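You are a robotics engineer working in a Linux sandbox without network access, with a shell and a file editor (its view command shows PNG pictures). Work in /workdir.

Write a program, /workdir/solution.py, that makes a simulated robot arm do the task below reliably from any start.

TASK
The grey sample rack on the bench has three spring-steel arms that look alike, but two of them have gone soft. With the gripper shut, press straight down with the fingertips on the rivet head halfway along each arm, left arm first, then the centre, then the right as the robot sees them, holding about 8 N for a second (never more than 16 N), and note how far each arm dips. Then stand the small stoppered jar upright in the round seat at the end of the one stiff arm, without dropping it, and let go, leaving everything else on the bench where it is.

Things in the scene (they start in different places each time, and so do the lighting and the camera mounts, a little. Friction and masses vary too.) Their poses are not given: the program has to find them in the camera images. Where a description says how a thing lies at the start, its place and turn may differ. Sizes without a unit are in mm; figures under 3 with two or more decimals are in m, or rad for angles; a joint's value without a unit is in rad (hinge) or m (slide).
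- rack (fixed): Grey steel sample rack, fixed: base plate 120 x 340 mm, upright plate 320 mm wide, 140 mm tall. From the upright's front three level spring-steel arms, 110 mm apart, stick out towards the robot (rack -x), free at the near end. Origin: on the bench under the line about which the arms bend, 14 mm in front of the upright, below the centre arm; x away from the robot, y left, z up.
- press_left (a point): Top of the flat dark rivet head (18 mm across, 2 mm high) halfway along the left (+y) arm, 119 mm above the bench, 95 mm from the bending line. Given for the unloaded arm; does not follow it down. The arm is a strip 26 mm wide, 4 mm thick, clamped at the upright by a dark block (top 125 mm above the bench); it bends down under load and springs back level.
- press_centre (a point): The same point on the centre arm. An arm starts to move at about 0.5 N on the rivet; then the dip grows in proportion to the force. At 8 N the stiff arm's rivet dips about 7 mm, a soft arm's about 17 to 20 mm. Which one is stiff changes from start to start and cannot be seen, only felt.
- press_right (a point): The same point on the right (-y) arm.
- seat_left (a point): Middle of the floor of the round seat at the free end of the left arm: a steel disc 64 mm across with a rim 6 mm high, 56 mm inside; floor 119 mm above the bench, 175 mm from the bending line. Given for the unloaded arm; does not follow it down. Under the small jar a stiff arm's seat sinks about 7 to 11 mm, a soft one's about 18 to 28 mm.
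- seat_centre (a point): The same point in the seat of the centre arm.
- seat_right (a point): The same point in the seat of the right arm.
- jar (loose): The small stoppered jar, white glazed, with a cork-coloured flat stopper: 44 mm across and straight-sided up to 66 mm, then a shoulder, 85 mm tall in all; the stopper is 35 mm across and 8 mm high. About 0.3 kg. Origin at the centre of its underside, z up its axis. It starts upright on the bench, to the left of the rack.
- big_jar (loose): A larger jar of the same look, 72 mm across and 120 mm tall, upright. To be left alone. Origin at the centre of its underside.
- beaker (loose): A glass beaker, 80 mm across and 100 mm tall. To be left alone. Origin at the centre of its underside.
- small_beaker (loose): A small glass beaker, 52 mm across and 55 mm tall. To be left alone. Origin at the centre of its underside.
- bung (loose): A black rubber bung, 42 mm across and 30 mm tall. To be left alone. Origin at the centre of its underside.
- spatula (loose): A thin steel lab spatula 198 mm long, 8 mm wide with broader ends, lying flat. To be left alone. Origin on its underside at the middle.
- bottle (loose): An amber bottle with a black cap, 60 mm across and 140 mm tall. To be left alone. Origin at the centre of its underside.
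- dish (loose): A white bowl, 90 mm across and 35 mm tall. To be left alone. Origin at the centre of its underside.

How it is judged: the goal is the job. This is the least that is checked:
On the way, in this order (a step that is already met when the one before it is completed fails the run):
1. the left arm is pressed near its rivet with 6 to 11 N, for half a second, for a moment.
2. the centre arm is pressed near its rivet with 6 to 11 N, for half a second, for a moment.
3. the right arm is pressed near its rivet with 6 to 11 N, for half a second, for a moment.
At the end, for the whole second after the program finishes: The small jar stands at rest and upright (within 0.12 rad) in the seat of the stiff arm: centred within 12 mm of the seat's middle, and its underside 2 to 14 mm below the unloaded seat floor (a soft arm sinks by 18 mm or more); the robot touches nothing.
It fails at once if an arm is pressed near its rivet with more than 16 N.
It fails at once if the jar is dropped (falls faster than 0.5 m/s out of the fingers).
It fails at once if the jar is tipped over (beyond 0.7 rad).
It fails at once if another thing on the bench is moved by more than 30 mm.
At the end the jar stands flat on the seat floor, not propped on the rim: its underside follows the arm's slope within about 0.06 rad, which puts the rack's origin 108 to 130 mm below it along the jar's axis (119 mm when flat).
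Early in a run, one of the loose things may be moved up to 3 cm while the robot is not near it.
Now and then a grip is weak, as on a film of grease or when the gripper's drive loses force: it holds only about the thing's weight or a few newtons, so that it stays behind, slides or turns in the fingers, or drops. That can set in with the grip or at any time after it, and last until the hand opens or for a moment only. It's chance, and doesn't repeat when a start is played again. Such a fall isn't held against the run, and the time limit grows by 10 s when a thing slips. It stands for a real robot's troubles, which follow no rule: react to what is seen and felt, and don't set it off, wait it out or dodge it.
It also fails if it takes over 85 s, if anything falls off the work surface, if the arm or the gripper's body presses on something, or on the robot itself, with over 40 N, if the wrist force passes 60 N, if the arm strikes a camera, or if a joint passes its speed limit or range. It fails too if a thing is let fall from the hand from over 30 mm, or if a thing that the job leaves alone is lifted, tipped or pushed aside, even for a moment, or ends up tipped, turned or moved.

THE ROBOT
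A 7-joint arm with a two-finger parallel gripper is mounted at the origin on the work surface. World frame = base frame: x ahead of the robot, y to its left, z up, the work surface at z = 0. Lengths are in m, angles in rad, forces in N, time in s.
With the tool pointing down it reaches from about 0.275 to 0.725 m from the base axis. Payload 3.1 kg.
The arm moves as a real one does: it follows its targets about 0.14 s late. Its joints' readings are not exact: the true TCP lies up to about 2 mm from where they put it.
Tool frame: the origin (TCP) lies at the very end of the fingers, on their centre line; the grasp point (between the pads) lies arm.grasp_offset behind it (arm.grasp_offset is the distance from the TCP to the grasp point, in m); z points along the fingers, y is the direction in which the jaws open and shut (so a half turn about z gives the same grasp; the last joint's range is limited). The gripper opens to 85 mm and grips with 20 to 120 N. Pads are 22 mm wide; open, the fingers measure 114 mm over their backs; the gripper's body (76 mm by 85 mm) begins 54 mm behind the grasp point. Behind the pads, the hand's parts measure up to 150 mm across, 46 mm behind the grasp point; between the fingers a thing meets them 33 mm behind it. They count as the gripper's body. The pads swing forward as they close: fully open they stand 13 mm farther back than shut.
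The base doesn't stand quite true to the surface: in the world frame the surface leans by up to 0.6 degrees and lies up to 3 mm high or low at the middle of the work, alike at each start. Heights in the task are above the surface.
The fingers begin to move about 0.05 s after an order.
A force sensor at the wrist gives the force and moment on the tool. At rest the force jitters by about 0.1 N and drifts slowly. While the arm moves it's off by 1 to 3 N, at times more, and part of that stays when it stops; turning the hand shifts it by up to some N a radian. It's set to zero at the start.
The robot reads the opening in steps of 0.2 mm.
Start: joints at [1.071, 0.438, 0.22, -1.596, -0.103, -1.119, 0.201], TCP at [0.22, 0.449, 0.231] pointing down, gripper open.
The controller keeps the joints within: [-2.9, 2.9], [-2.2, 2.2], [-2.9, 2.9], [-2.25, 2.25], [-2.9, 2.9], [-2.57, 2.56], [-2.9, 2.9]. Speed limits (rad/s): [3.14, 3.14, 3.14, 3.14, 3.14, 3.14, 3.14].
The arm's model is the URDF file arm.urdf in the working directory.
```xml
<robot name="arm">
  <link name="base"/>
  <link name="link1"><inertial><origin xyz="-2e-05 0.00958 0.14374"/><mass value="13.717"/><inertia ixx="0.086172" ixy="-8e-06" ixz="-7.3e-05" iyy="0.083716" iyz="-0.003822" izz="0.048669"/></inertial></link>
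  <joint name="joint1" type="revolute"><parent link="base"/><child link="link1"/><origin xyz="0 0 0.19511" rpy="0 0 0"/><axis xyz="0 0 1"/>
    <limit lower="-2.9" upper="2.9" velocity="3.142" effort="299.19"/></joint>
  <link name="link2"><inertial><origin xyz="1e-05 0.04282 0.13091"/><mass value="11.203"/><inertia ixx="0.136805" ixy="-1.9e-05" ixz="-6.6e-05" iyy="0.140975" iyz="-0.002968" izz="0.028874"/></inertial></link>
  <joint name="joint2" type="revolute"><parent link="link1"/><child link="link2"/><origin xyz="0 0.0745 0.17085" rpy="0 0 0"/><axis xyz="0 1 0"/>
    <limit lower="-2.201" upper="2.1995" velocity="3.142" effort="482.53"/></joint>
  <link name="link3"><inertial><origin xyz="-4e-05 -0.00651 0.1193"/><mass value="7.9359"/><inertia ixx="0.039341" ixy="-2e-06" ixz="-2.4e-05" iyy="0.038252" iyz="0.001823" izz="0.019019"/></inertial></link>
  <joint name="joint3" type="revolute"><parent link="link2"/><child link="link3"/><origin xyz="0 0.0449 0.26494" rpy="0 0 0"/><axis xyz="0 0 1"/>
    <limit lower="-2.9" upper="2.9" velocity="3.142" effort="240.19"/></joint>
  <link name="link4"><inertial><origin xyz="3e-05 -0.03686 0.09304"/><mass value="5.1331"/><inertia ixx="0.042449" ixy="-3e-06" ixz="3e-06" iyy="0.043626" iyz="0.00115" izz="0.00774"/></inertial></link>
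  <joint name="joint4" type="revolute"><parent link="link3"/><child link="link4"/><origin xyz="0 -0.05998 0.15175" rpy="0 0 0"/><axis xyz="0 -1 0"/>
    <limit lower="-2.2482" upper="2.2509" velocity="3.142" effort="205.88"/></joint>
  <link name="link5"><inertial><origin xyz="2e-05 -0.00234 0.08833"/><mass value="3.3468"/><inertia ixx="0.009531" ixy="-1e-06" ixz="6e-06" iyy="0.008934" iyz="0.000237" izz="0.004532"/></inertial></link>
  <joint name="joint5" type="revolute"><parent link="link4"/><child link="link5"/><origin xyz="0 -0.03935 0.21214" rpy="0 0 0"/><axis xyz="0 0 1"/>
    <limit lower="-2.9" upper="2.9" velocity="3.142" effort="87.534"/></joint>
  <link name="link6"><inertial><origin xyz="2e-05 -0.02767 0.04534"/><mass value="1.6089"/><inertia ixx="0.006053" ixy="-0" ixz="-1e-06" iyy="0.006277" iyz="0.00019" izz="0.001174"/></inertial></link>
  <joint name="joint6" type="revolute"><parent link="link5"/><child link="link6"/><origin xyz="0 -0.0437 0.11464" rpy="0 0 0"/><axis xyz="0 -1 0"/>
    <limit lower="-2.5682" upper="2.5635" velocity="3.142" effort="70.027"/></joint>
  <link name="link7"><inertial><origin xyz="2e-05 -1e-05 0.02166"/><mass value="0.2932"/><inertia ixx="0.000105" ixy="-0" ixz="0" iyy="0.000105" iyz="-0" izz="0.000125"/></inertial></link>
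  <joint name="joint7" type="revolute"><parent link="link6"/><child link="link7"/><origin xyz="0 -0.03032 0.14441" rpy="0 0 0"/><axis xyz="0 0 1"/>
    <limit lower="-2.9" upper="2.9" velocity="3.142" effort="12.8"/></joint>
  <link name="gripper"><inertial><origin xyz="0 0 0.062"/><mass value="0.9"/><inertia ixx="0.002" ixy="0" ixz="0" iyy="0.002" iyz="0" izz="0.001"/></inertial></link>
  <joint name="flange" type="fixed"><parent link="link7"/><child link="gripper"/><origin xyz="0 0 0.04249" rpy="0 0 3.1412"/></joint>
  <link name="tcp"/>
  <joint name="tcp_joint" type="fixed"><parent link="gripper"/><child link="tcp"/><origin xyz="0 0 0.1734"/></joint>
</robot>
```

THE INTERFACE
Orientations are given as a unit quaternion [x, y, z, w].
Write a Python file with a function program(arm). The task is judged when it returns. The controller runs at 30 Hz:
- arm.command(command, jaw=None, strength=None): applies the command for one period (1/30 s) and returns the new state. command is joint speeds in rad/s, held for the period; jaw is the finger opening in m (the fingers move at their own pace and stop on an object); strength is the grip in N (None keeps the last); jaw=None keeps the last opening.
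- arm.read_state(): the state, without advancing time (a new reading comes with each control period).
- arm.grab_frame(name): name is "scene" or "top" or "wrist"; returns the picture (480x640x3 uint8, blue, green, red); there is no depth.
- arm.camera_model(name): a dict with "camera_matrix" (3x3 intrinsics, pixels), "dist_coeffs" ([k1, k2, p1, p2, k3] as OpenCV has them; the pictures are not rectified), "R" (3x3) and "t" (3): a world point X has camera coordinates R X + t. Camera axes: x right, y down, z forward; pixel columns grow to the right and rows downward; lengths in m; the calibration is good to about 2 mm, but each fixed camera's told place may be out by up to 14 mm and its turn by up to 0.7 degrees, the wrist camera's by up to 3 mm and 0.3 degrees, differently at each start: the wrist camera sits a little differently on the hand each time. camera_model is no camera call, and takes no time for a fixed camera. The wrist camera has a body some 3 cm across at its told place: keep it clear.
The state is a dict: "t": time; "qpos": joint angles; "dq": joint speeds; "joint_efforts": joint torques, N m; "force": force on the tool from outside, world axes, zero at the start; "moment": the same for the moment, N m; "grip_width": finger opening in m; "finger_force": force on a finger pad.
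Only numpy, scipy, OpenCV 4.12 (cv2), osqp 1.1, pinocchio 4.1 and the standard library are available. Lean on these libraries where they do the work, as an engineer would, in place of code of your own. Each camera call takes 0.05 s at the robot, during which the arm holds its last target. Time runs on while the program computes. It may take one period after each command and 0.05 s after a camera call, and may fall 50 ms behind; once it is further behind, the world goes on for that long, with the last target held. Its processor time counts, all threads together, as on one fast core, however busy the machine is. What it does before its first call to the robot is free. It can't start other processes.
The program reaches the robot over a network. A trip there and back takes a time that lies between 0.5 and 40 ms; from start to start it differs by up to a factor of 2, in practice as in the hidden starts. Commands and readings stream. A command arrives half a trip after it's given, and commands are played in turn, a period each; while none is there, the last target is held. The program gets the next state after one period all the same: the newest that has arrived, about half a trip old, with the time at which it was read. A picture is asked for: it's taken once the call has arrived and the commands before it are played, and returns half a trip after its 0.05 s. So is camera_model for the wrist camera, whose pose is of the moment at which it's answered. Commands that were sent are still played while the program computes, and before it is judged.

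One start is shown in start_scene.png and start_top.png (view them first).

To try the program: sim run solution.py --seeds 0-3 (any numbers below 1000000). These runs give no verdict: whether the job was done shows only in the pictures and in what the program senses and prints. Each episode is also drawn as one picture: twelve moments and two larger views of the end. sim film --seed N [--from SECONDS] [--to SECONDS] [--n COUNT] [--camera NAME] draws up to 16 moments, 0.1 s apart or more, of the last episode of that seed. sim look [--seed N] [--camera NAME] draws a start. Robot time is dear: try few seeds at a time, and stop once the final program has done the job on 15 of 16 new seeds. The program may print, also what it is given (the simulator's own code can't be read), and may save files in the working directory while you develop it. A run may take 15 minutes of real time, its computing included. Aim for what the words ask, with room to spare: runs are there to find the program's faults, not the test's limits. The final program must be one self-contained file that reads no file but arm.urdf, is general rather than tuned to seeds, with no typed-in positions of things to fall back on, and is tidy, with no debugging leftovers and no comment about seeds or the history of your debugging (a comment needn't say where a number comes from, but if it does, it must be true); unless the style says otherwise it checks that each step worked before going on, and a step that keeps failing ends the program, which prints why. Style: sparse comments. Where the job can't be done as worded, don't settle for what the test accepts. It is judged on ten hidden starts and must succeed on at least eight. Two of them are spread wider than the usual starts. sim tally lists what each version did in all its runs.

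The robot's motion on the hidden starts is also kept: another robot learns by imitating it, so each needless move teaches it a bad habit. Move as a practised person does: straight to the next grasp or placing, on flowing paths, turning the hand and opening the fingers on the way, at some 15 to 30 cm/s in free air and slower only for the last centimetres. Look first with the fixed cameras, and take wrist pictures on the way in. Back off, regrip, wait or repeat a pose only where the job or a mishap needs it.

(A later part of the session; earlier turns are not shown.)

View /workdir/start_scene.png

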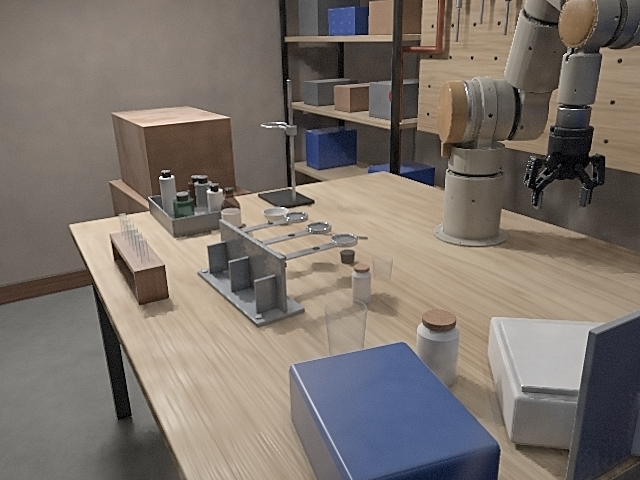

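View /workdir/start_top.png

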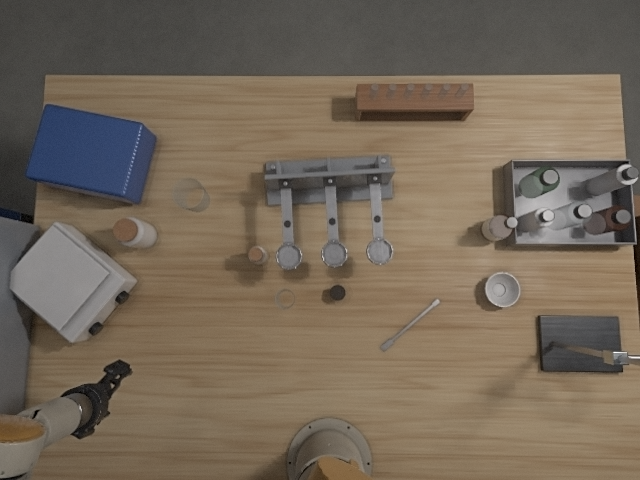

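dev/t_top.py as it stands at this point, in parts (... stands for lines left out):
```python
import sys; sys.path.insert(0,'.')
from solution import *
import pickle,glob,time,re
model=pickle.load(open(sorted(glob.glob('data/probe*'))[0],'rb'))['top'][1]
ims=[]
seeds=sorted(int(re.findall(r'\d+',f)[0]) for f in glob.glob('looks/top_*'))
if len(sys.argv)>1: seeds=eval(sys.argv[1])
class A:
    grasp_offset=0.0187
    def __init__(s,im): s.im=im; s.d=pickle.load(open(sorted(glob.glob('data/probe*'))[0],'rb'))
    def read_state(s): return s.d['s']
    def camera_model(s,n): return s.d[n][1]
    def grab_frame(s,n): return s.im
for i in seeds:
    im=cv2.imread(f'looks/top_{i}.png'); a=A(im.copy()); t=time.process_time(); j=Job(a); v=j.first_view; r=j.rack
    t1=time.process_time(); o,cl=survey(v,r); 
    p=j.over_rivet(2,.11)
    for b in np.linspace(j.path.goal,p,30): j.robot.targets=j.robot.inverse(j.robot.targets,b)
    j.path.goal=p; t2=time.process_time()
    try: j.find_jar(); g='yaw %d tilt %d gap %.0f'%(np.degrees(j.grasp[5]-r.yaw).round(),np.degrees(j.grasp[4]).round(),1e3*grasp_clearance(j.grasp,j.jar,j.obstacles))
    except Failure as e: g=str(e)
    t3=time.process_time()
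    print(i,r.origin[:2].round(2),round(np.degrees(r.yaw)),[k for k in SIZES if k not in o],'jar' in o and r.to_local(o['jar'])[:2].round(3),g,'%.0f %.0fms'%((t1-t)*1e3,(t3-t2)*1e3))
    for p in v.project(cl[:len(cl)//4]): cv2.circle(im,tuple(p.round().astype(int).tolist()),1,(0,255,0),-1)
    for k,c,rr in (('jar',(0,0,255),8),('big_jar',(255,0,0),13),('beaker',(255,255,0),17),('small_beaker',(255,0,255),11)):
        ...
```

```bash
cd /workdir; cat > dev/edit1.py <<'E'
import re
s=open('solution.py').read()
def between(a,b,new):
    global s
    i=s.index(a); j=s.index(b,i) if b else len(s); s=s[:i]+new+s[j:]
def rep(a,b):
    global s
    assert s.count(a)==1,a; s=s.replace(a,b)
rep('STOPPER_RADIUS, STOPPER_HEIGHT = 0.0175, 0.008','STOPPER_RADIUS, STOPPER_HEIGHT = 0.0173, 0.008')
rep('TRAVEL_HEIGHT, CARRY_HEIGHT, STAND_OFF = 0.170, 0.155, 0.085','TRAVEL_HEIGHT, CARRY_HEIGHT = 0.170, 0.155')
rep('''    [[-0.050, -0.050, -0.300], [0.050, 0.050, -0.170]],  # flange
    [[-0.110, -0.110, -0.430], [0.110, 0.110, -0.290]],  # wrist
], np.float32)''','''    [[-0.050, -0.050, -0.300], [0.050, 0.050, -0.170]],  # flange
], np.float32)
WRIST_RADIUS = 0.080''')
rep('''        _, green, red = cv2.split(image)
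        self.light = cv2.LUT(green, self.LOG)
        self.red = cv2.GaussianBlur(cv2.LUT(red, self.LOG) - self.light, (0, 0), 0.9)
''','''        self.blue, self.light, red = (cv2.LUT(channel, self.LOG) for channel in cv2.split(image))
        self.red = cv2.GaussianBlur(red - self.light, (0, 0), 0.9)
''')
rep('''    def wood_level(self):
        """Redness of the bare bench."""
        return float(np.median(self.red[120:330:4, 120:520:4]))
''','''    def redder_than_wood(self):
        return self.red - np.median(self.red[150:330:4, 120:520:4])
''')
between('def find_rack(view):','def find_rivets','''def match_arms(view, middle, size, yaws):
    """Match the outline of the steel arms against the wood. Returns the score and the rack."""
    step = 0.004
    red, to_world = view.plan(view.red, middle, size, step)
    cells = grid(0.09, 0.17, step)
    matches = []
    for yaw in yaws:
        x, y = np.tensordot(rot_z(-yaw)[:2, :2], cells, 1) + ARMS_MIDDLE[:2, None, None]
        aside = np.abs(y[..., None] - ARM_Y).min(axis=-1)
        steel = (aside < 0.013) & (x > SEAT_X) | (np.hypot(x - SEAT_X, aside) < 0.032)
        score, cell = peak(cv2.matchTemplate(red, -np.float32(steel), cv2.TM_CCOEFF_NORMED))
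        matches.append((score, Rack(to_world(cell + np.array(x.shape) // 2) - rot_z(yaw) @ ARMS_MIDDLE, yaw)))
    return max(matches, key=lambda match: match[0])


def find_rack(view):
    score, rack = match_arms(view, np.r_[BENCH_MIDDLE, ARM_Z], BENCH_SIZE, np.radians(np.arange(-40, 41, 4)))
    rivets = find_rivets(view, rack, 0.015)
    return fit_rack(view, rack, rivets, fit_height=False) if score > 0.5 and len(rivets) > 1 else None


''')
rep('JAR_RADIUS, JAR_HEIGHT, JAR_WEIGHT','ARMS_MIDDLE = np.array([-0.145, 0.0, ARM_Z])\nJAR_RADIUS, JAR_HEIGHT, JAR_WEIGHT')
rep('np.array([0.50, 0.12]), (0.66, 1.06)','np.array([0.50, 0.08]), (0.66, 1.16)')
between('def find_stopper(','    centre = view.project(middle)[0]','''def disc_score(view, channel, radius, middle, size, step):
    """How far a disc on the level of `middle` stands out from its surroundings, for each place on that level."""
    level, to_world = view.plan(channel, middle, size, step)
    return ring_mean(level, -step, radius, step) - ring_mean(level, radius + 0.006, radius + 0.016, step), to_world


def circle_score(view, free, radius, middle, size, step):
    """How well the edges line up with a circle on the level of `middle`, for each place on that level."""
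    level, to_world = view.plan(cv2.merge([view.light, view.blue, 3 * view.red]), middle, size, step)
    level = cv2.GaussianBlur(level, (0, 0), 0.6)
    gx, gy = cv2.Scharr(level, -1, 0, 1, scale=1 / 32), cv2.Scharr(level, -1, 1, 0, scale=1 / 32)
    xx, xy, yy = (cv2.transform(product, np.ones((1, 3))) for product in (gx * gx, gx * gy, gy * gy))
    weight = view.plan(np.float32(free), middle, size, step)[0] / (xx + yy + 0.02 ** 2)
    x, y = np.float32(grid(radius + 2 * step, radius + 2 * step, step))
    ring, doubled = np.exp(-((np.hypot(x, y) - radius) / step) ** 2), 2 * np.arctan2(y, x)
    score = cv2.filter2D((xx - yy) * weight, -1, ring * np.cos(doubled)) + cv2.filter2D(2 * xy * weight, -1, ring * np.sin(doubled))
    return score / ring.sum(), to_world


def bulky_mask(view, rack):
    """Pixels of large things that are not wood-coloured."""
    redness = view.redder_than_wood()
    steel = np.min([redness[round(v), round(u)] for u, v in view.project([rack.seat(i) for i in range(3)])])
    return cv2.morphologyEx(np.uint8(redness < max(0.5 * steel, -0.055)), cv2.MORPH_OPEN, np.ones((31, 31), np.uint8))


def find_clutter(view, rack):
    """Points around the bulky things left of the rack, taken as upright walls."""
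    contours = cv2.findContours(bulky_mask(view, rack), cv2.RETR_LIST, cv2.CHAIN_APPROX_NONE)[0]
    feet = view.on_level(np.vstack([contour[::4, 0] for contour in contours]), rack.origin[2])
    feet = feet[rack.to_local(feet)[:, 1] > 0.23]
    return np.vstack([feet + z * UP for z in (0.04, 0.07, 0.10, 0.13)])


def find_things(view, rack, before=None):
    """Undersides of the jars and beakers in a top picture, by name; with `before`, only those near their old places."""
    step, things = 0.003, {}
    redness = view.redder_than_wood()
    black = np.uint8(view.light < np.median(view.light) - 1.0)
    free = 1 - (view.mask(rack.outline(), 4) | cv2.dilate(bulky_mask(view, rack) | black, np.ones((9, 9), np.uint8)))
    redness -= cv2.blur(redness * free, (61, 61)) / (cv2.blur(np.float32(free), (61, 61)) + 1e-3)
    left_edge, right_edge = BENCH_MIDDLE[1] + BENCH_SIZE[1] / 2, rack.origin[1] - 0.08

    for name in before or SIZES:
        radius, height = SIZES[name]
        if before:
            base, size = before[name], (0.15, 0.15)
        else:
            base, size = np.array([BENCH_MIDDLE[0], (left_edge + right_edge) / 2, 0.0]), (BENCH_SIZE[0], left_edge - right_edge)
        top = base + height * UP
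        if "jar" in name:
            rim, to_world = circle_score(view, free, 0.8 * radius, top, size, step)
            cork, _ = disc_score(view, np.clip(redness, -0.02, 0.12) * free, 0.8 * radius, top, size, step)
            score, needed = rim * np.sqrt(np.clip(cork, 0, None) / 0.1), 0.25
        else:
            rim, to_world = circle_score(view, free, radius - 0.001, top, size, step)
            foot, _ = circle_score(view, free, 0.78 * radius, base, size, step)
            pale, _ = disc_score(view, np.clip(-redness, -0.03, 0.03) * free, radius, (base + top) / 2, size, step)
            score, needed = rim + 0.5 * foot + 20 * np.minimum(pale, 0.012), 0.6
        best, cell = peak(score)
        SCORES[name] = best
        if best > needed:
            things[name] = to_world(cell) - height * UP
            free &= 1 - (view.mask(outline(name, things[name]), 4) | view.mask(to_world(cell), 12))
    return things


def find_jar_under_arms(view, rack):
    """The jar's underside from the scene camera, which sees beneath the arms; None if it is not there."""
    step, size = 0.002, (0.28, 0.26)
    _, seen_rack = match_arms(view, rack.to_world(ARMS_MIDDLE), (0.30, 0.46), [rack.yaw])
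    base, redness = seen_rack.to_world((-0.13, ARM_Y[0], 0.0)), view.redder_than_wood()
    cork, to_world = disc_score(view, np.clip(redness, -0.03, 0.12), STOPPER_RADIUS, base + 0.081 * UP, size, step)
    body = sum(ring_mean(view.plan(np.clip(-redness, -0.03, 0.04), base + z * UP, size, step)[0], -step, 0.018, step)
               for z in (0.02, 0.05)) / 2
    score, cell = peak(np.where(body > 0, cork + body, 0))
    SCORES['scene'] = score
    return rack.to_world(seen_rack.to_local(to_world(cell)) * (1, 1, 0)) if score > 0.05 else None


def fit_stopper(view, guess, axis, reach):
    """Middle of the top of the jar's stopper in a wrist picture, from its outline; None if it is not seen."""
    cork = np.clip(view.redder_than_wood() - 0.01, -0.01, 0.12)
    scores, to_world = disc_score(view, cork, STOPPER_RADIUS, guess - axis * STOPPER_HEIGHT / 2, (2 * reach + 0.04,) * 2, 0.0015)
    score, cell = peak(scores)
    middle = to_world(cell)
    if score < 0.015 or not view.shows(middle, 0.005):
        return None

''')
rep('''    fit = least_squares(lambda top: np.r_[gaps(top) / 0.0004, (top - guess)[2] / height_doubt],
                        middle + axis * STOPPER_HEIGHT / 2, loss="cauchy", x_scale=0.001, max_nfev=25, ftol=1e-4)
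    return fit.x if np.mean(np.abs(gaps(fit.x)) < 0.001) > 0.45 else None''','''    top = middle + axis * STOPPER_HEIGHT / 2
    for tolerance in (0.0012, 0.0004):
        top = least_squares(gaps, top, loss="cauchy", f_scale=tolerance, x_scale=0.001, max_nfev=15, ftol=1e-4, gtol=None).x
    return top if np.mean(np.abs(gaps(top)) < 0.001) > 0.5 else None''')
between('    def can_reach(','    @property\n    def tool','''    def can_reach(self, poses, obstacles):
        """Whether the arm can pass through the poses with its joints in range and its wrist clear."""
        joints, last = self.targets, self.path.goal
        for pose in poses:
            for between in np.linspace(last, pose, 12)[1:]:
                joints = self.inverse(joints, between)
                error = np.linalg.norm(self.forward(joints).translation - between[:3])
                if error > 0.001 or not self.within_limits(joints, 0.1) or abs(joints[5]) > 2.1:
                    return False
            wrist = [self.data.oMi[6].translation, self.data.oMi[5].act(0.115 * UP), self.data.oMi[5].translation]
            if cdist(wrist, obstacles).min() < WRIST_RADIUS or np.linalg.norm(wrist[0][:2]) < 0.25:
                return False
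            last = pose
        return True

''')
rep('from scipy.spatial.transform import Rotation','from scipy.spatial.distance import cdist')
between('class Lowering:',None,open('dev/tail.py').read())
s=s.replace('cv2.setNumThreads(1)\n','cv2.setNumThreads(1)\nSCORES = {}\n')
open('solution.py','w').write(s)
E
cat > dev/tail.py <<'E'
class Press:
    """Lowers the fingertips onto an arm until it pushes back with the press force, without overshoot."""

    STIFFEST, SOFTEST, CREEP = 1150.0, 450.0, 0.0015

    def __init__(self, robot, height, free_depth):
        self.robot, self.height, self.free_depth = robot, height, free_depth
        self.unloaded = deque([robot.force], maxlen=8)
        self.load, self.depth, self.speed, self.samples = np.zeros(3), 0.0, 0.0, []

    def step(self):
        robot = self.robot
        self.depth = depth = self.height - robot.tool.translation[2]
        # The sensor's offset wanders with motion, so it is zeroed just before the touch.
        if depth < -0.001 and robot.state["finger_force"] < 0.2:
            self.unloaded.append(robot.force)
        load = robot.force - np.median(self.unloaded, axis=0)
        self.load += 0.6 * (load - self.load)
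        self.samples.append((depth, load[2]))

        pushing = self.load[2] if depth > -0.009 else 0.0
        stiffness = np.clip(pushing / (depth - 0.003), self.SOFTEST, self.STIFFEST) if depth > 0.006 else self.STIFFEST
        wanted = (depth if pushing > 1.5 else max(depth, -0.006)) + (PRESS_FORCE + 0.1 - pushing) / stiffness
        ordered = self.height - robot.path.goal[2]
        to_go = min(wanted, self.free_depth + 0.0005) - ordered
        self.speed = min(to_go / 0.12, np.sqrt(0.8 * abs(to_go)), self.speed + 0.8 * DT, 0.15)
        if ordered > self.free_depth:
            self.speed = self.CREEP * (int(pushing < PRESS_FORCE - 0.5) - int(pushing > PRESS_FORCE + 1.0))
        give = 0.0003 * self.load[:2] * (pushing > 2)
        robot.path.goal = shifted(robot.path.goal, np.r_[give, -self.speed] * DT)
        robot.tick()

    def spring(self):
        """The arm's stiffness and the height of its unloaded rivet."""
        depths, loads = np.array([s for s in self.samples if s[0] > -0.008 and s[1] > 1.5]).T
        stiffness, offset = np.polyfit(depths, loads, 1)
        return stiffness, self.height - (BREAKAWAY - offset) / stiffness


# ---------------------------------------------------------------- grasping

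def grasp_pose(base, yaw, tilt, palm_distance):
    """Tool pose with the pads high on the jar's straight side and the palm clear of the stopper."""
    height = 0.046 if abs(tilt) > SIDE_TILT else 0.060
    reach = (JAR_HEIGHT - height) * np.cos(tilt) + STOPPER_RADIUS * abs(np.sin(tilt))
    return backed_off(np.r_[base + height * UP, 0.0, tilt, yaw], min(reach + 0.009 - palm_distance, -0.013))


def way_in(grasp):
    """The poses at travel height, at the start of the straight run in, and at the grasp."""
    if abs(grasp[4]) > SIDE_TILT:
        stand_off = shifted(grasp, rot_z(grasp[5]) @ (0.105 * np.sign(grasp[4]), 0.0, 0.010))
    else:
        stand_off = backed_off(grasp, 0.085)
    return at_height(stand_off, max(TRAVEL_HEIGHT, stand_off[2])), stand_off, grasp


def grasp_clearance(grasp, base, obstacles, enough=-1.0):
    """Least gap of hand and jar on the way in and out; stops early once it is known to be below `enough`."""
    obstacles = near(obstacles, base, 0.15 + 0.3 * abs(np.sin(grasp[4])))
    gap = hand_clearance([grasp], obstacles)
    if gap < enough:
        return gap
    above, stand_off, _ = way_in(grasp)
    poses = np.r_[np.linspace(grasp, stand_off, 7)[1:], np.linspace(stand_off, above, 4)[1:]]
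    bases = base + poses[:, :3] - grasp[:3]
    return min(gap, hand_clearance(poses, obstacles), jar_clearance(bases, obstacles[obstacles[:, 2] > base[2] + 0.03]))


# ----------------------------------------------------------------- the job

class Job:
    def __init__(self, arm):
        self.robot = Robot(arm)
        self.path = self.robot.path
        self.palm_distance = arm.grasp_offset + 0.033
        self.rack = self.top_rack = self.things = self.clutter = self.obstacles = None
        self.rivet_height = ARM_Z
        self.stiff = self.sag = self.seat_stiffness = None
        self.jar = self.grasp = self.width = self.stopper_in_hand = self.axis_in_hand = None

    def run(self):
        self.survey()
        self.approach_rack()
        springs = [self.press(0), self.press(1), self.press(2, meanwhile=self.plan_pick)]
        *_, runner_up, self.stiff = np.argsort(springs)
        if springs[self.stiff] < 1.4 * springs[runner_up]:
            raise Failure("no arm is clearly stiffer than the others")
        print(f"The {ARM_NAMES[self.stiff]} arm is the stiff one.")
        lever = SEAT_X / RIVET_X
        self.seat_stiffness = springs[self.stiff] / lever ** 2
        self.sag = np.clip((JAR_WEIGHT - BREAKAWAY / lever) / self.seat_stiffness, 0.007, 0.011)

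        self.travel_to_jar()
        for _ in range(ATTEMPTS):
            try:
                self.pick()
                self.carry()
                self.set_down()
            except Mishap as mishap:
                print(f"At {self.robot.state['t']:.1f} s {mishap}.")
                self.recover()
            if self.seated():
                print("The jar stands in its seat.")
                return
        raise Failure(f"the jar is not in its seat after {ATTEMPTS} tries")

    # -- finding things

    def survey(self):
        view = self.robot.look("top")
        self.rack = self.top_rack = find_rack(view)
        if self.rack is None:
            raise Failure("the rack is not seen in the top picture")
        self.things, self.clutter = find_things(view, self.rack), find_clutter(view, self.rack)
        if "jar" not in self.things or self.free_depth() < 1:
            hidden = find_jar_under_arms(self.robot.look("scene"), self.rack)
            if "jar" not in self.things and hidden is not None:
                self.things["jar"] = hidden
        if "jar" not in self.things:
            raise Failure("the small jar is not seen")

    def from_top(self, points):
        """Take the top camera's error out of points it has seen, by way of the rack."""
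        return self.rack.to_world(self.top_rack.to_local(points)) + (self.rivet_height - self.rack.rivet(0)[2]) * UP

    def plan_pick(self):
        self.things.update(find_things(self.robot.look("top"), self.top_rack, self.things))
        others = [outline(name, base) for name, base in self.things.items() if name != "jar"]
        self.obstacles = self.from_top(np.vstack([self.top_rack.outline(), self.clutter, *others]))
        self.jar = self.from_top(self.things["jar"])
        self.choose_grasp()

    # -- pressing

    def over_rivet(self, index, z):
        return np.r_[self.rack.rivet(index)[:2], z, 0.0, 0.0, self.rack.yaw]

    def approach_rack(self):
        self.robot.jaw = 0.0
        self.path.add(self.over_rivet(0, ARM_Z + 0.06))
        self.robot.finish(early=0.25)
        for _ in range(ATTEMPTS):
            view, _ = self.robot.glance()
            rivets = find_rivets(view, self.rack, 0.04)
            if rivets:
                self.rack = fit_rack(view, self.rack, rivets)
                self.rivet_height = self.rack.rivet(0)[2]
                self.path.add(self.over_rivet(0, self.path.goal[2]))
            if len(rivets) > 1:
                return
            self.robot.finish(early=-0.05)
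        raise Failure("the rivets are not seen in the wrist picture")

    def free_depth(self, index=0):
        """How far a rivet can dip before its arm may come down on the jar."""
        x, y, _ = self.top_rack.to_local(self.things["jar"])
        if abs(y - ARM_Y[index]) > 0.060 or not SEAT_X - 0.060 < x < RIVET_X:
            return np.inf
        return (ARM_Z - 0.006 - JAR_HEIGHT) * RIVET_X / max(x - 0.025, SEAT_X - 0.032) - 0.001

    def press(self, index, meanwhile=None):
        """Hold the press force on a rivet; returns the arm's stiffness."""
        robot = self.robot
        if index > 0:
            self.rise(self.rivet_height + 0.022)
            self.path.add(self.over_rivet(index, self.path.goal[2]))
            robot.finish(early=0.25)
        if robot.state["grip_width"] > 0.003:
            raise Failure("the gripper does not shut")

        press = Press(robot, self.rivet_height, self.free_depth(index))
        deadline, held_since = robot.state["t"] + 12.0, None
        while held_since is None or robot.state["t"] < held_since + PRESS_TIME:
            press.step()
            if press.depth > 0.032 or press.load[2] > 14 or robot.state["t"] > deadline:
                self.rise(TRAVEL_HEIGHT)
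                robot.finish()
                raise Failure(f"the {ARM_NAMES[index]} arm does not answer the press like a spring")
            if abs(press.load[2] - PRESS_FORCE) > (0.7 if held_since is None else 1.7):
                held_since = None
            elif held_since is None:
                held_since = robot.state["t"]
            elif meanwhile and robot.state["t"] > held_since + 0.4:
                meanwhile()
                meanwhile = None

        stiffness, self.rivet_height = press.spring()
        print(f"The {ARM_NAMES[index]} arm dips {(PRESS_FORCE - BREAKAWAY) / stiffness * 1000:.1f} mm at {PRESS_FORCE:.0f} N.")
        return stiffness

    def rise(self, z):
        """Start upward, and return when the fingertips are about to clear the arms."""
        self.path.add(at_height(self.path.goal, max(z, self.path.goal[2])), speed=0.2)
        self.robot.run_until(lambda: self.path.at(self.path.now + 0.1)[2] > self.rivet_height + 0.008, 1.5)

    # -- picking

    def choose_grasp(self):
        """The grasp that leaves room all round with the least turn and tilt of the hand."""
        options = [(0.004 * abs(turn) + 0.014 * abs(tilt), turn, tilt)
                   for turn in np.radians(np.arange(-135, 121, 15))
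                   for tilt in np.radians([0, 15, -15, 30, -30, -45, -55, -65, -72])]
        roomy, best_score, best = 0.016, -1.0, None
        for cost, turn, tilt in sorted(options):
            if roomy - cost <= best_score:
                break
            grasp = grasp_pose(self.jar, self.rack.yaw + turn, tilt, self.palm_distance)
            gap = min(roomy, grasp_clearance(grasp, self.jar, self.obstacles, enough=max(best_score + cost, 0)))
            score = gap - cost - 2 * max(0, 0.008 - gap)
            if gap > 0 and score > best_score and self.robot.can_reach(way_in(grasp), self.obstacles):
                best_score, best = score, grasp
        if best is None:
            raise Failure("there is no room for the hand around the jar")
        self.grasp = best

    def travel_to_jar(self):
        robot = self.robot
        above, stand_off, _ = way_in(self.grasp)
        self.rise(above[2])
        self.path.add(at_height(above, self.path.goal[2]))
        if self.grasp[4] != 0:
            self.path.then(stand_off, 0.3)
        robot.run_until(lambda: robot.tool.translation[2] > self.rivet_height + 0.008, 1.0)
        robot.jaw = OPENING
        robot.finish(early=0.3 if self.grasp[4] == 0 else 0.15)

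    def see_jar(self, base, reach):
        """The underside of the jar if the wrist camera sees it standing within `reach` of `base`."""
        view, _ = self.robot.glance()
        top = fit_stopper(view, base + JAR_HEIGHT * UP, UP, reach)
        if top is None or abs(top[2] - base[2] - JAR_HEIGHT) > 0.014:
            return None
        return top - JAR_HEIGHT * UP

    def pick(self):
        robot, path = self.robot, self.path
        for _ in range(ATTEMPTS):
            seen = self.see_jar(self.jar, 0.045)
            if seen is None:
                robot.finish(early=-LAG)
                continue
            shift = np.clip(seen - self.jar, (-1, -1, -0.002), (1, 1, 0.004))
            self.jar, self.grasp = self.jar + shift, shifted(self.grasp, shift)
            if np.linalg.norm(shift) < 0.006 or grasp_clearance(self.grasp, self.jar, self.obstacles) > 0.005:
                break
            self.choose_grasp()
            self.travel_to_jar()
        else:
            raise Mishap("the jar is not seen from the wrist")

        path.add(shifted(path.goal, shift))
        path.then(self.grasp, 0.35, speed=0.18)
        unloaded = robot.force

        def feel():
            if np.linalg.norm(robot.force - unloaded) > 12 or robot.state["finger_force"] > 3:
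                raise Mishap("the hand touched something on its way to the jar")

        robot.finish(early=-0.03, watch=feel)
        robot.jaw = 0.0
        robot.run_until(lambda: robot.state["finger_force"] > 0.7 * GRIP_FORCE, 0.6)
        robot.tick()
        self.width = robot.state["grip_width"]
        self.stopper_in_hand = robot.tool.actInv(self.jar + JAR_HEIGHT * UP)
        self.axis_in_hand = robot.tool.rotation.T @ UP
        if abs(self.width - 2 * JAR_RADIUS) > 0.004:
            raise Mishap("the jar is not between the pads")
        self.check_grip()

    # -- carrying and placing

    def grip_changed(self):
        return abs(self.robot.state["grip_width"] - self.width) > 0.002

    def check_grip(self):
        if self.grip_changed():
            raise Mishap("the jar slid in the fingers")
        if self.robot.state["finger_force"] < 0.3 * GRIP_FORCE:
            raise Mishap("the grip went weak")

    def holding(self):
        return self.robot.jaw == 0 and self.robot.state["grip_width"] > 0.025

    def jar_base(self, tool):
        return tool.act(self.stopper_in_hand - JAR_HEIGHT * self.axis_in_hand)

    def with_jar_at(self, base, pose):
        """`pose`, moved so that the underside of the held jar is at `base`."""
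        return shifted(pose, base - self.jar_base(frame(pose)))

    def see_jar_in_hand(self):
        """Update where the jar sits in the hand. Returns the picture."""
        view, tool = self.robot.glance()
        axis = tool.rotation @ self.axis_in_hand
        for slide in (0.0, 0.02, 0.04):
            top = fit_stopper(view, tool.act(self.stopper_in_hand) - slide * axis, axis, 0.015)
            if top is not None and self.holding():
                self.stopper_in_hand, self.width = tool.actInv(top), self.robot.state["grip_width"]
                return view
        raise Mishap("the jar has left the hand")

    def seat_slope(self):
        return pin.exp3(rot_z(self.rack.yaw)[:, 1] * self.sag / SEAT_X)

    def over_seat(self, pose, height=CARRY_HEIGHT - ARM_Z):
        return self.with_jar_at(self.rack.seat(self.stiff) + height * UP, pose)

    def placing_pose(self):
        """Over the seat, the jar square to the loaded arm, with the least turn that keeps a rivet in view."""
        for turn in sorted(np.radians(np.arange(-120, 121, 15)), key=abs):
            rotation = self.seat_slope() @ rot_z(turn) @ frame(self.grasp).rotation
            pose = self.over_seat(pose_of(self.grasp[:3], rotation))
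            poses = [*way_in(self.grasp)[1::-1], pose, self.over_seat(pose, -self.sag)]
            if abs(pose[5] - self.rack.yaw) < 1.9 and self.robot.can_reach(poses, self.obstacles):
                return pose
        raise Failure("the seat is out of reach")

    def cross_to(self, goal):
        """Add the crossing to the lift, as early as the things in the way allow."""
        obstacles = near(self.obstacles, self.jar, 0.25)
        for start in np.arange(self.path.now, self.path.end - 0.3, 0.1):
            trial = copy.copy(self.path)
            trial.add(goal, start)
            poses = [trial.at(t) for t in np.arange(start + 0.2, self.path.end, 0.1)]
            bases = [self.jar_base(frame(pose)) for pose in poses]
            if jar_clearance(bases, obstacles) > 0.025 and hand_clearance(poses, obstacles) > 0.02:
                self.path.add(goal, start)
                return
        self.path.then(goal, 0.3)

    def carry(self):
        robot, path = self.robot, self.path
        goal = self.placing_pose()
        if self.grasp[4] != 0:
            path.add(shifted(path.goal, 0.005 * UP))
            path.then(way_in(self.grasp)[1], 0.22, speed=0.15)
        path.then(at_height(path.goal, max(goal[2], path.goal[2] + 0.01)), 0.3, speed=0.22)
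        robot.run_until(lambda: np.linalg.norm(robot.tool.translation - self.grasp[:3]) > 0.018, 1.0, self.check_grip)
        self.cross_to(at_height(goal, path.goal[2]))

        def still_over_start():
            return np.linalg.norm((path.at(path.now) - self.grasp)[:2]) < 0.02

        robot.run_until(lambda: not still_over_start(), path.end - path.now, self.check_grip)
        while robot.run_until(self.grip_changed, path.end - path.now - 0.15):
            path.brake()
            robot.finish(early=-0.05)
            self.see_jar_in_hand()
            print(f"At {robot.state['t']:.1f} s the jar slid in the fingers; carrying on with it.")
            goal = self.over_seat(goal)
            path.add(at_height(path.goal, goal[2]), speed=0.1)
            path.then(goal, 0.15)

    def set_down(self):
        robot, path = self.robot, self.path
        view = self.see_jar_in_hand()
        rivets = find_rivets(view, self.rack, 0.012)
        if rivets:
            self.rack = fit_rack(view, self.rack, rivets)
        goal = self.over_seat(path.goal, -self.sag)
        path.add(at_height(goal, path.goal[2]))
        path.add(shifted(goal, 0.014 * UP), speed=0.1)
        path.then(goal, 0.3, speed=0.04)

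        carried = deque([robot.force[2]], maxlen=10)

        def blocked():
            load = robot.force[2] - np.median(carried)
            if robot.tool.translation[2] > goal[2] + self.sag + 0.003 and load < 2.0:
                carried.append(robot.force[2])
            return load > JAR_WEIGHT + 3.5 or not self.holding()

        if robot.run_until(blocked, path.end - path.now + 0.1):
            path.brake()
            robot.finish(early=-LAG)
        self.see_jar_in_hand()
        error = self.over_seat(path.goal, -self.sag) - path.goal
        if np.linalg.norm(error[:3]) > 0.005:
            print(f"At {robot.state['t']:.1f} s the jar shifted in the fingers; setting it right.")
            if np.linalg.norm(error[:2]) > 0.004:
                path.add(at_height(path.goal, self.over_seat(path.goal, 0.012)[2]), speed=0.05)
                path.then(self.over_seat(path.goal, 0.012), 0.1)
            path.then(self.over_seat(path.goal, -self.sag), 0.1, speed=0.04)
            robot.finish(early=-LAG)

        released = self.jar_base(robot.tool) + JAR_HEIGHT * (robot.tool.rotation @ self.axis_in_hand - UP)
        self.let_go()
        path.add(backed_off(path.goal, 0.07), speed=0.18)
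        robot.finish(early=-0.1)
        self.jar = self.see_jar(released, 0.03)
        if self.jar is None or not self.seated():
            self.jar = released
            raise Mishap("the jar did not stay where it was put")

    def let_go(self):
        self.robot.jaw = OPENING
        if not self.robot.run_until(lambda: self.robot.state["grip_width"] > OPENING - 0.008, 1.0):
            raise Failure("the gripper does not open")

    def seated(self):
        """Whether the stopper was last seen where it is when the jar stands flat in the seat."""
        expected = self.rack.seat(self.stiff) - self.sag * UP + JAR_HEIGHT * self.seat_slope()[:, 2]
        error = self.jar + JAR_HEIGHT * UP - expected
        return np.linalg.norm(error[:2]) < 0.007 and abs(error[2]) < 0.008

    # -- mishaps

    def recover(self):
        raise Failure("no recovery")


def program(arm):
    try:
        Job(arm).run()
    except Failure as failure:
        print(f"Stopped: {failure}.")
E
python dev/edit1.py; sed -i 's/^OPENING, GRIP_FORCE = 0.064, 50.0/OPENING, GRIP_FORCE, SIDE_TILT = 0.064, 50.0, 0.6/' solution.py
cat > dev/t_top.py <<'E'
import sys; sys.path.insert(0,'.')
from solution import *
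import pickle,glob,time,re,os
ims=[]
seeds=sorted(int(re.findall(r'\d+',f)[0]) for f in glob.glob('looks/top_*'))
if len(sys.argv)>1: seeds=eval(sys.argv[1])
class A:
    grasp_offset=0.0187
    def __init__(s,i):
        s.d=pickle.load(open(sorted(glob.glob('data/probe*'))[0],'rb')); s.d['top']=(cv2.imread(f'looks/top_{i}.png'),s.d['top'][1])
        if os.path.exists(f'data/seed_{i}.pkl'): s.d=pickle.load(open(f'data/seed_{i}.pkl','rb'))
        elif os.path.exists(f'looks/scene_{i}.png'): s.d['scene']=(cv2.imread(f'looks/scene_{i}.png'),s.d['scene'][1])
    def read_state(s): return s.d['s']
    def camera_model(s,n): return s.d[n][1]
    def grab_frame(s,n): return s.d[n][0]
for i in seeds:
    a=A(i); im=a.d['top'][0].copy(); j=Job(a); v=View(*a.d['top']); t=time.process_time(); SCORES.clear(); g=''
    try:
        j.survey(); t1=time.process_time(); r=j.rack; sc=dict(SCORES)
        p=j.over_rivet(2,.11)
        for b in np.linspace(j.path.goal,p,30): j.robot.targets=j.robot.inverse(j.robot.targets,b)
        j.path.goal=p; t2=time.process_time(); g=str(r.to_local(j.things['jar'])[:2].round(3))
        j.plan_pick(); g+=' yaw %d tilt %d gap %.0f'%(np.degrees(j.grasp[5]-r.yaw).round(),np.degrees(j.grasp[4]).round(),1e3*grasp_clearance(j.grasp,j.jar,j.obstacles))
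        g+=' %.0f %.0fms'%((t1-t)*1e3,(time.process_time()-t2)*1e3)
        for b in np.linspace(p,j.grasp,30): j.robot.targets=j.robot.inverse(j.robot.targets,b)
        j.path.goal=j.grasp; T=frame(j.grasp); j.stopper_in_hand=T.actInv(j.jar+JAR_HEIGHT*UP); j.axis_in_hand=T.rotation.T@UP; j.sag=.009
        for j.stiff in range(3): g+=' %d'%np.degrees(j.placing_pose()[5]-r.yaw)
        if j.grasp[4]: g+=str(j.robot.targets.round(1))
    except Failure as e: g+=' FAIL '+str(e); sc=dict(SCORES)
    print(i,' '.join('%s %.2f'%(k[:5],x) for k,x in sc.items()),g)
    o=j.things; cl=j.clutter
    for p in v.project(cl[:len(cl)//4]): cv2.circle(im,tuple(p.round().astype(int).tolist()),1,(0,255,0),-1)
    for k,c,rr in (('jar',(0,0,255),8),('big_jar',(255,0,0),13),('beaker',(255,255,0),17),('small_beaker',(255,0,255),11)):
        if k in o: cv2.circle(im,tuple(v.project(o[k]+UP*SIZES[k][1])[0].round().astype(int).tolist()),rr+3,c,1)
    cv2.putText(im,str(i),(290,340),0,.6,(0,0,0),2); ims.append(im[130:350,90:330])
while len(ims)%40: ims.append(ims[0]*0)
for k in range(len(ims)//40): cv2.imwrite(f'm{k}.png',np.vstack([np.hstack(ims[40*k+8*r:40*k+8*r+8]) for r in range(5)]))
E
sed -i 's/SIZES = {"jar": (JAR_RADIUS, JAR_HEIGHT), "big_jar": (0.036, 0.120),/SIZES = {"big_jar": (0.036, 0.120), "jar": (JAR_RADIUS, JAR_HEIGHT),/' solution.py
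python dev/t_top.py
```

```text
0 big_j 0.75 jar 0.56 beake 0.92 small 1.08 [-0.257  0.451] yaw 0 tilt 0 gap 58 119 36ms 0 0 0
1 big_j 0.92 jar 0.88 beake 0.93 small 0.98 [-0.023  0.489] yaw 0 tilt 0 gap 28 111 36ms 0 0 0
2 big_j 0.89 jar 0.57 beake 1.03 small 1.00 [-0.144  0.342] yaw 0 tilt 0 gap 74 111 34ms 0 0 0
3 big_j 0.82 jar 0.52 beake 1.09 small 0.91 [-0.264  0.323] yaw 0 tilt 0 gap 49 107 32ms 0 0 0
4 big_j 0.97 jar 0.75 beake 1.19 small 1.13 [-0.019  0.296] yaw 0 tilt 0 gap 62 106 36ms 0 0 0
5 big_j 0.59 jar 0.54 beake 0.84 small 0.98 [-0.13  0.23] yaw 0 tilt 0 gap 20 105 35ms 0 0 0
6 big_j 0.65 jar 0.51 beake 1.44 small 1.37 [-0.131  0.279] yaw 0 tilt 0 gap 20 83 36ms 0 0 0
7 big_j 0.49 jar 0.44 beake 1.14 small 1.06 [-0.14   0.283] yaw 0 tilt 0 gap 42 110 35ms 0 0 0
8 big_j 0.73 jar 0.59 beake 1.09 small 0.92 [-0.203  0.369] yaw 0 tilt 0 gap 82 109 33ms 0 0 0
9 big_j 0.83 jar 0.59 beake 0.98 small 0.88 [-0.284  0.285] yaw 15 tilt 0 gap 25 112 40ms 15 15 15
10 big_j 0.68 jar 0.59 beake 0.90 small 1.03 [-0.196  0.353] yaw 0 tilt 0 gap 37 109 35ms 0 0 0
11 big_j 0.75 jar 0.60 beake 0.94 small 1.12 [-0.245  0.238] yaw 0 tilt 0 gap 41 110 34ms 0 0 0
12 big_j 1.00 jar 0.82 beake 0.90 small 0.65 [-0.078  0.412] yaw 0 tilt 0 gap 29 110 36ms 0 0 0
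13 big_j 0.72 jar 0.47 beake 1.07 small 0.81 [-0.148  0.309] yaw 0 tilt 0 gap 70 110 35ms 0 0 0
14 big_j 0.84 jar 0.64 beake 0.83 small 1.00 [-0.218  0.26 ] yaw 0 tilt 0 gap 47 110 35ms 0 0 0
15 big_j 0.76 jar 0.51 beake 0.92 small 0.90 [-0.227  0.554] yaw 0 tilt 0 gap 66 110 35ms 0 0 0
16 big_j 0.84 jar 0.71 beake 1.04 small 0.91 [-0.12   0.279] yaw 0 tilt 0 gap 68 112 33ms 0 0 0
17 big_j 0.79 jar 0.68 beake 0.77 small 1.39 [-0.301  0.373] yaw 0 tilt 0 gap 1000 114 36ms 0 0 0
18 big_j 0.82 jar 0.79 beake 1.30 small 1.17 [-0.165  0.272] yaw 0 tilt 0 gap 55 110 34ms 0 0 0
19 big_j 0.73 jar 0.48 beake 0.88 small 0.99 [-0.192  0.313] yaw 0 tilt 0 gap 1000 115 35ms 0 0 0
20 big_j 0.92 jar 0.65 beake 1.01 small 1.05 [-0.391  0.499] yaw 0 tilt 0 gap 1000 114 36ms 0 0 0
21 big_j 0.83 jar 0.82 beake 0.79 small 0.98 [-0.21   0.324] yaw 15 tilt 0 gap 17 100 39ms 15 15 15
22 big_j 0.82 jar 0.79 beake 0.99 small 1.11 [-0.081  0.518] yaw 0 tilt 0 gap 74 112 33ms 0 0 0
23 big_j 0.72 jar 0.42 beake 0.91 small 0.90 scene 0.08 [-0.151  0.163] yaw 75 tilt 30 gap 18 90 111ms 73 73 73[ 0.6  1.2  0.3 -0.9 -0.5 -1.6 -0.3]
24 big_j 0.77 jar 0.47 beake 1.09 small 0.75 [-0.1    0.296] yaw 0 tilt 0 gap 43 108 35ms 0 0 0
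25 big_j 0.80 jar 0.49 beake 0.95 small 1.15 [-0.277  0.439] yaw 0 tilt 0 gap 1000 108 32ms 0 0 0
26 big_j 0.64 jar 0.67 beake 1.20 small 1.11 [-0.155  0.358] yaw 0 tilt 0 gap 79 105 33ms 0 0 0
27 big_j 0.70 jar 0.47 beake 0.89 small 0.91 [-0.228  0.452] yaw 0 tilt 0 gap 70 104 32ms 0 0 0
28 big_j 0.64 jar 0.48 beake 0.97 small 0.95 [-0.026  0.239] yaw 0 tilt 0 gap 20 105 33ms 0 0 0
29 big_j 0.87 jar 0.72 beake 0.80 small 0.98 [-0.071  0.485] yaw -75 tilt 0 gap 18 103 51ms -75 -75 -75
30 big_j 0.75 jar 0.70 beake 0.74 small 0.85 [-0.209  0.4  ] yaw 0 tilt 0 gap 1000 105 31ms 0 0 0
31 big_j 0.62 jar 0.54 beake 1.06 small 1.01 [-0.245  0.463] yaw 0 tilt 0 gap 83 108 31ms 0 0 0
32 big_j 0.71 jar 0.38 beake 0.89 small 1.01 [-0.085  0.292] yaw 0 tilt 0 gap 87 106 32ms 0 0 0
33 big_j 0.81 jar 0.89 beake 0.58 small 0.98 [-0.213  0.406] yaw 0 tilt 0 gap 52 103 26ms 0 0 0
34 big_j 0.68 jar 0.41 beake 1.05 small 0.99 [-0.265  0.32 ] yaw 0 tilt 0 gap 1000 104 31ms 0 0 0
35 big_j 0.77 jar 0.60 beake 1.14 small 1.29 [-0.085  0.296] yaw 0 tilt 0 gap 91 106 32ms 0 0 0
36 big_j 0.63 jar 0.47 beake 0.85 small 0.92 [-0.214  0.33 ] yaw 15 tilt 0 gap 21 107 36ms 15 15 15
37 big_j 0.55 jar 0.63 beake 0.91 small 1.15 [-0.221  0.247] yaw 0 tilt 0 gap 36 106 32ms 0 0 0
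38 big_j 0.84 jar 0.72 beake 0.96 small 0.74 [-0.199  0.256] yaw 0 tilt 0 gap 39 106 33ms 0 0 0
39 big_j 0.77 jar 0.62 beake 0.93 small 0.85 [-0.126  0.188] yaw 75 tilt 0 gap 18 86 50ms 75 75 75
40 big_j 0.77 jar 0.68 beake 1.00 small 1.01 [-0.167  0.467] yaw 0 tilt 0 gap 40 112 36ms 0 0 0
41 big_j 0.75 jar 0.73 beake 0.91 small 0.98 scene 0.11 [-0.117  0.169] yaw 75 tilt 15 gap 17 91 71ms 74 74 74[ 0.6  0.9  0.2 -1.4 -0.4 -1.1 -0.4]
42 big_j 0.81 jar 0.77 beake 0.91 small 1.23 [-0.261  0.366] yaw 0 tilt 0 gap 1000 113 34ms 0 0 0
43 big_j 0.60 jar 0.29 beake 0.95 small 0.96 [-0.122  0.369] yaw 0 tilt 0 gap 1000 107 33ms 0 0 0
44 big_j 0.84 jar 0.62 beake 0.61 small 0.92 [-0.059  0.503] yaw 60 tilt 0 gap 18 112 49ms 60 60 60
45 big_j 0.81 jar 0.65 beake 0.96 small 1.02 [-0.063  0.287] yaw 0 tilt 0 gap 33 102 33ms 0 0 0
46 big_j 0.66 jar 0.52 beake 1.24 small 1.22 [-0.191  0.302] yaw 0 tilt 0 gap 1000 106 32ms 0 0 0
47 big_j 0.74 jar 0.74 beake 0.78 small 0.91 [-0.008  0.331] yaw 0 tilt 0 gap 24 104 35ms 0 0 0
48 big_j 0.71 jar 0.63 beake 1.16 small 1.15 [0.011 0.3  ] yaw 0 tilt 0 gap 24 105 34ms 0 0 0
49 big_j 0.38 jar 0.46 beake 0.79 small 0.80 [-0.253  0.428] yaw 0 tilt 0 gap 1000 106 32ms 0 0 0
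50 big_j 0.84 jar 0.70 beake 1.12 small 1.02 [-0.213  0.353] yaw 0 tilt 0 gap 1000 82 31ms 0 0 0
51 big_j 0.90 jar 0.76 beake 0.85 small 1.10 [-0.051  0.417] yaw 45 tilt 0 gap 19 109 40ms 45 45 45
52 big_j 0.81 jar 0.57 beake 0.97 small 0.82 [-0.371  0.304] yaw 0 tilt 0 gap 43 104 34ms 0 0 0
53 big_j 0.92 jar 0.75 beake 0.96 small 1.04 [0.049 0.324] yaw 0 tilt 0 gap 40 107 32ms 0 0 0
54 big_j 0.92 jar 0.73 beake 1.25 small 1.36 [-0.092  0.233] yaw 0 tilt 0 gap 34 107 34ms 0 0 0
55 big_j 0.62 jar 0.50 beake 0.85 small 0.81 [-0.097  0.38 ] yaw -45 tilt 0 gap 16 107 46ms -45 -45 -45
56 big_j 0.59 jar 0.62 beake 0.97 small 0.96 [0.014 0.354] yaw 0 tilt 0 gap 32 110 35ms 0 0 0
57 big_j 0.85 jar 0.81 beake 0.98 small 0.75 [-0.195  0.249] yaw 0 tilt 0 gap 32 108 34ms 0 0 0
58 big_j 0.84 jar 0.28 beake 1.00 small 0.89 [-0.09   0.089] FAIL there is no room for the hand around the jar
59 big_j 0.77 jar 0.72 beake 0.75 small 1.14 [-0.073  0.386] yaw 45 tilt -45 gap 11 98 157ms 0 -31 -47[ 0.5  1.   0.2 -1.7  0.1  0.3 -0.2]
60 big_j 0.79 jar 0.56 beake 0.95 small 1.23 [-0.207  0.459] yaw 0 tilt 0 gap 59 115 35ms 0 0 0
61 big_j 0.79 jar 0.67 beake 0.99 small 0.80 [-0.157  0.174] yaw 75 tilt 15 gap 13 94 71ms 74 74 74[ 0.5  1.   0.2 -1.2 -0.4 -1.2 -0.5]
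62 big_j 0.74 jar 0.66 beake 1.17 small 1.13 [-0.164  0.291] yaw 0 tilt 0 gap 74 108 34ms 0 0 0
63 big_j 0.62 jar 0.26 beake 1.05 small 0.63 [-0.274  0.028] yaw 30 tilt 0 gap 14 85 49ms 30 30 30
64 big_j 0.96 jar 0.96 beake 0.88 small 0.97 [-0.218  0.334] yaw 0 tilt 0 gap 1000 107 33ms 0 0 0
65 big_j 0.81 jar 0.65 beake 0.97 small 0.86 [-0.251  0.343] yaw 0 tilt 0 gap 36 108 34ms 0 0 0
66 big_j 0.69 jar 0.46 beake 1.09 small 0.88 [-0.02   0.466] yaw -75 tilt 0 gap 20 110 54ms -75 -75 -75
67 big_j 0.91 jar 0.69 beake 0.96 small 0.91 [-0.26   0.436] yaw -30 tilt 0 gap 16 112 43ms -30 -30 -30
68 big_j 0.74 jar 0.61 beake 0.93 small 1.22 [-0.132  0.379] yaw 0 tilt 0 gap 20 110 38ms 0 0 0
69 big_j 0.73 jar 0.50 beake 1.06 small 0.80 [-0.051  0.24 ] yaw 0 tilt 0 gap 35 105 36ms 0 0 0
70 big_j 0.83 jar 0.65 beake 0.83 small 1.17 [-0.133  0.392] yaw 0 tilt 0 gap 74 114 33ms 0 0 0
71 big_j 0.73 jar 0.58 beake 0.97 small 1.23 [-0.136  0.374] yaw 0 tilt 0 gap 45 109 35ms 0 0 0
72 big_j 0.75 jar 0.69 beake 0.74 small 0.96 [-0.081  0.384] yaw 0 tilt 0 gap 1000 112 33ms 0 0 0
73 big_j 0.84 jar 0.69 beake 1.11 small 0.73 [-0.205  0.383] yaw 30 tilt 0 gap 24 113 41ms 30 30 30
74 big_j 0.84 jar 0.61 beake 0.95 small 1.04 [-0.193  0.235] yaw 0 tilt 0 gap 18 89 35ms 0 0 0
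75 big_j 0.73 jar 0.51 beake 0.94 small 1.05 [-0.154  0.317] yaw 0 tilt 0 gap 59 113 36ms 0 0 0
76 big_j 0.73 jar 0.61 beake 1.01 small 1.03 [-0.057  0.303] yaw 15 tilt 0 gap 17 108 42ms 15 15 15
77 big_j 0.77 jar 0.62 beake 1.11 small 1.16 [0.003 0.352] yaw 0 tilt 0 gap 64 114 35ms 0 0 0
78 big_j 0.93 jar 0.79 beake 0.89 small 0.81 [-0.179  0.279] yaw 0 tilt 0 gap 56 110 36ms 0 0 0
79 big_j 0.84 jar 0.69 beake 0.93 small 0.95 [-0.048  0.478] yaw 0 tilt 0 gap 37 117 36ms 0 0 0
80 big_j 0.83 jar 0.69 beake 0.98 small 0.83 [-0.053  0.58 ] yaw 45 tilt 0 gap 18 121 47ms 45 45 45
81 big_j 0.75 jar 0.49 beake 0.70 small 1.18 [-0.029  0.444] yaw 0 tilt 0 gap 31 117 36ms 0 0 0
82 big_j 0.85 jar 0.53 beake 1.01 small 0.83 [-0.175  0.357] yaw 0 tilt 0 gap 1000 115 35ms 0 0 0
83 big_j 0.82 jar 0.59 beake 1.02 small 0.94 [-0.129  0.399] yaw 15 tilt 0 gap 16 116 41ms 15 15 15
84 big_j 0.76 jar 0.19 beake 0.97 small 0.89 scene 0.10 [-0.169  0.143] yaw -90 tilt -45 gap 16 104 163ms -92 -92 -92[ 1.2  1.6 -1.  -1.1  0.5 -1.2  2. ]
85 big_j 0.82 jar 0.50 beake 0.97 small 0.95 [-0.113  0.201] yaw 60 tilt 0 gap 24 100 53ms 60 60 60
86 big_j 0.66 jar 0.47 beake 0.91 small 0.95 [-0.109  0.225] yaw 0 tilt 0 gap 27 108 35ms 0 0 0
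87 big_j 0.82 jar 0.71 beake 0.71 small 0.83 [-0.184  0.283] yaw 0 tilt 0 gap 44 112 35ms 0 0 0
88 big_j 0.86 jar 0.81 beake 1.15 small 0.80 [-0.169  0.372] yaw 0 tilt 0 gap 61 109 35ms 0 0 0
89 big_j 0.46 jar 0.46 beake 1.07 small 1.17 [-0.073  0.433] yaw 0 tilt 0 gap 72 112 36ms 0 0 0
90 big_j 0.53 jar 0.49 beake 1.40 small 1.22 [-0.257  0.515] yaw 0 tilt 0 gap 1000 110 33ms 0 0 0
91 big_j 0.82 jar 0.65 beake 0.90 small 0.74 [-0.091  0.256] yaw 0 tilt 0 gap 55 98 35ms 0 0 0
92 big_j 0.79 jar 0.09 beake 0.68 small 0.71 scene 0.11 [-0.141  0.113] yaw -60 tilt -72 gap 13 91 197ms FAIL the seat is out of reach
93 big_j 0.52 jar 0.33 beake 0.84 small 1.26 [-0.043  0.388] yaw 0 tilt 0 gap 1000 109 33ms 0 0 0
94 big_j 0.77 jar 0.52 beake 0.78 small 1.05 [-0.137  0.377] yaw 0 tilt 0 gap 49 112 34ms 0 0 0
95 big_j 0.75 jar 0.61 beake 1.20 small 1.10 [-0.207  0.388] yaw 0 tilt 0 gap 47 108 33ms 0 0 0
96 big_j 0.78 jar 0.59 beake 1.00 small 0.97 scene 0.04 [-0.131  0.169] yaw 75 tilt 15 gap 14 91 66ms 74 74 74[ 0.6  0.9  0.2 -1.4 -0.3 -1.1 -0.4]
97 big_j 0.64 jar 0.43 beake 0.85 small 0.87 [0.022 0.492] yaw 30 tilt 0 gap 27 109 46ms 30 30 30
98 big_j 0.80 jar 0.18 beake 0.97 small 0.89 scene 0.07 [-0.107  0.143] yaw -90 tilt -45 gap 22 113 105ms -92 -92 -92[ 1.   1.7 -0.9 -0.8  0.4 -1.4  2.1]
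99 big_j 0.76 jar 0.62 beake 0.89 small 1.03 [-0.108  0.253] yaw 0 tilt 0 gap 51 107 34ms 0 0 0
100 big_j 0.71 jar 0.69 beake 0.81 small 0.99 [-0.287  0.483] yaw 0 tilt 0 gap 1000 109 33ms 0 0 0
101 big_j 0.72 jar 0.49 beake 0.87 small 0.62 [-0.235  0.397] yaw 0 tilt 0 gap 1000 112 34ms 0 0 0
102 big_j 0.56 jar 0.47 beake 1.13 small 1.16 [-0.202  0.361] yaw 0 tilt 0 gap 49 112 35ms 0 0 0
103 big_j 0.85 jar 0.57 beake 1.28 small 1.01 [-0.125  0.18 ] yaw 75 tilt 15 gap 27 85 77ms 74 74 74[ 0.5  1.1  0.4 -0.9 -0.5 -1.4 -0.5]
104 big_j 0.79 jar 0.64 beake 0.99 small 1.05 [-0.162  0.437] yaw 30 tilt 0 gap 16 110 46ms 30 30 30
105 big_j 0.59 jar 0.69 beake 0.98 small 1.07 [-0.152  0.415] yaw 0 tilt 0 gap 85 111 34ms 0 0 0
106 big_j 0.69 jar 0.67 beake 0.89 small 1.13 [-0.224  0.426] yaw 0 tilt 0 gap 1000 112 35ms 0 0 0
107 big_j 0.79 jar 0.73 beake 1.18 small 1.20 [-0.17   0.367] yaw 0 tilt 0 gap 96 115 36ms 0 0 0
108 big_j 0.51 jar 0.34 beake 1.15 small 1.16 [-0.248  0.384] yaw 0 tilt 0 gap 1000 113 34ms 0 0 0
109 big_j 0.69 jar 0.59 beake 0.97 small 1.38 [-0.254  0.359] yaw 0 tilt 0 gap 86 111 35ms 0 0 0
110 big_j 0.76 jar 0.55 beake 1.02 small 1.28 [-0.2    0.427] yaw 0 tilt 0 gap 56 113 34ms 0 0 0
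111 big_j 0.73 jar 0.61 beake 0.89 small 0.74 [-0.157  0.425] yaw 0 tilt 0 gap 1000 112 35ms 0 0 0
112 big_j 0.72 jar 0.76 beake 0.79 small 0.95 [-0.282  0.358] yaw 0 tilt 0 gap 15 111 36ms 0 0 0
113 big_j 0.75 jar 0.61 beake 1.12 small 1.09 [-0.071  0.313] yaw 0 tilt 0 gap 20 111 35ms 0 0 0
114 big_j 0.66 jar 0.50 beake 0.77 small 0.96 [-0.232  0.418] yaw 0 tilt 0 gap 1000 109 34ms 0 0 0
115 big_j 0.81 jar 0.81 beake 0.99 small 1.00 [-0.035  0.224] yaw 0 tilt 0 gap 21 108 34ms 0 0 0
116 big_j 0.90 jar 0.70 beake 0.83 small 1.37 [-0.11  0.31] yaw 0 tilt 0 gap 1000 109 33ms 0 0 0
117 big_j 0.58 jar 0.49 beake 1.02 small 0.92 [-0.27   0.321] yaw 0 tilt 0 gap 66 110 33ms 0 0 0
118 big_j 0.61 jar 0.65 beake 0.89 small 1.00 [-0.301  0.315] yaw 0 tilt 0 gap 1000 107 33ms 0 0 0
119 big_j 0.36 jar 0.46 beake 0.93 small 0.87 [-0.264  0.288] yaw 0 tilt 0 gap 1000 108 33ms 0 0 0
```

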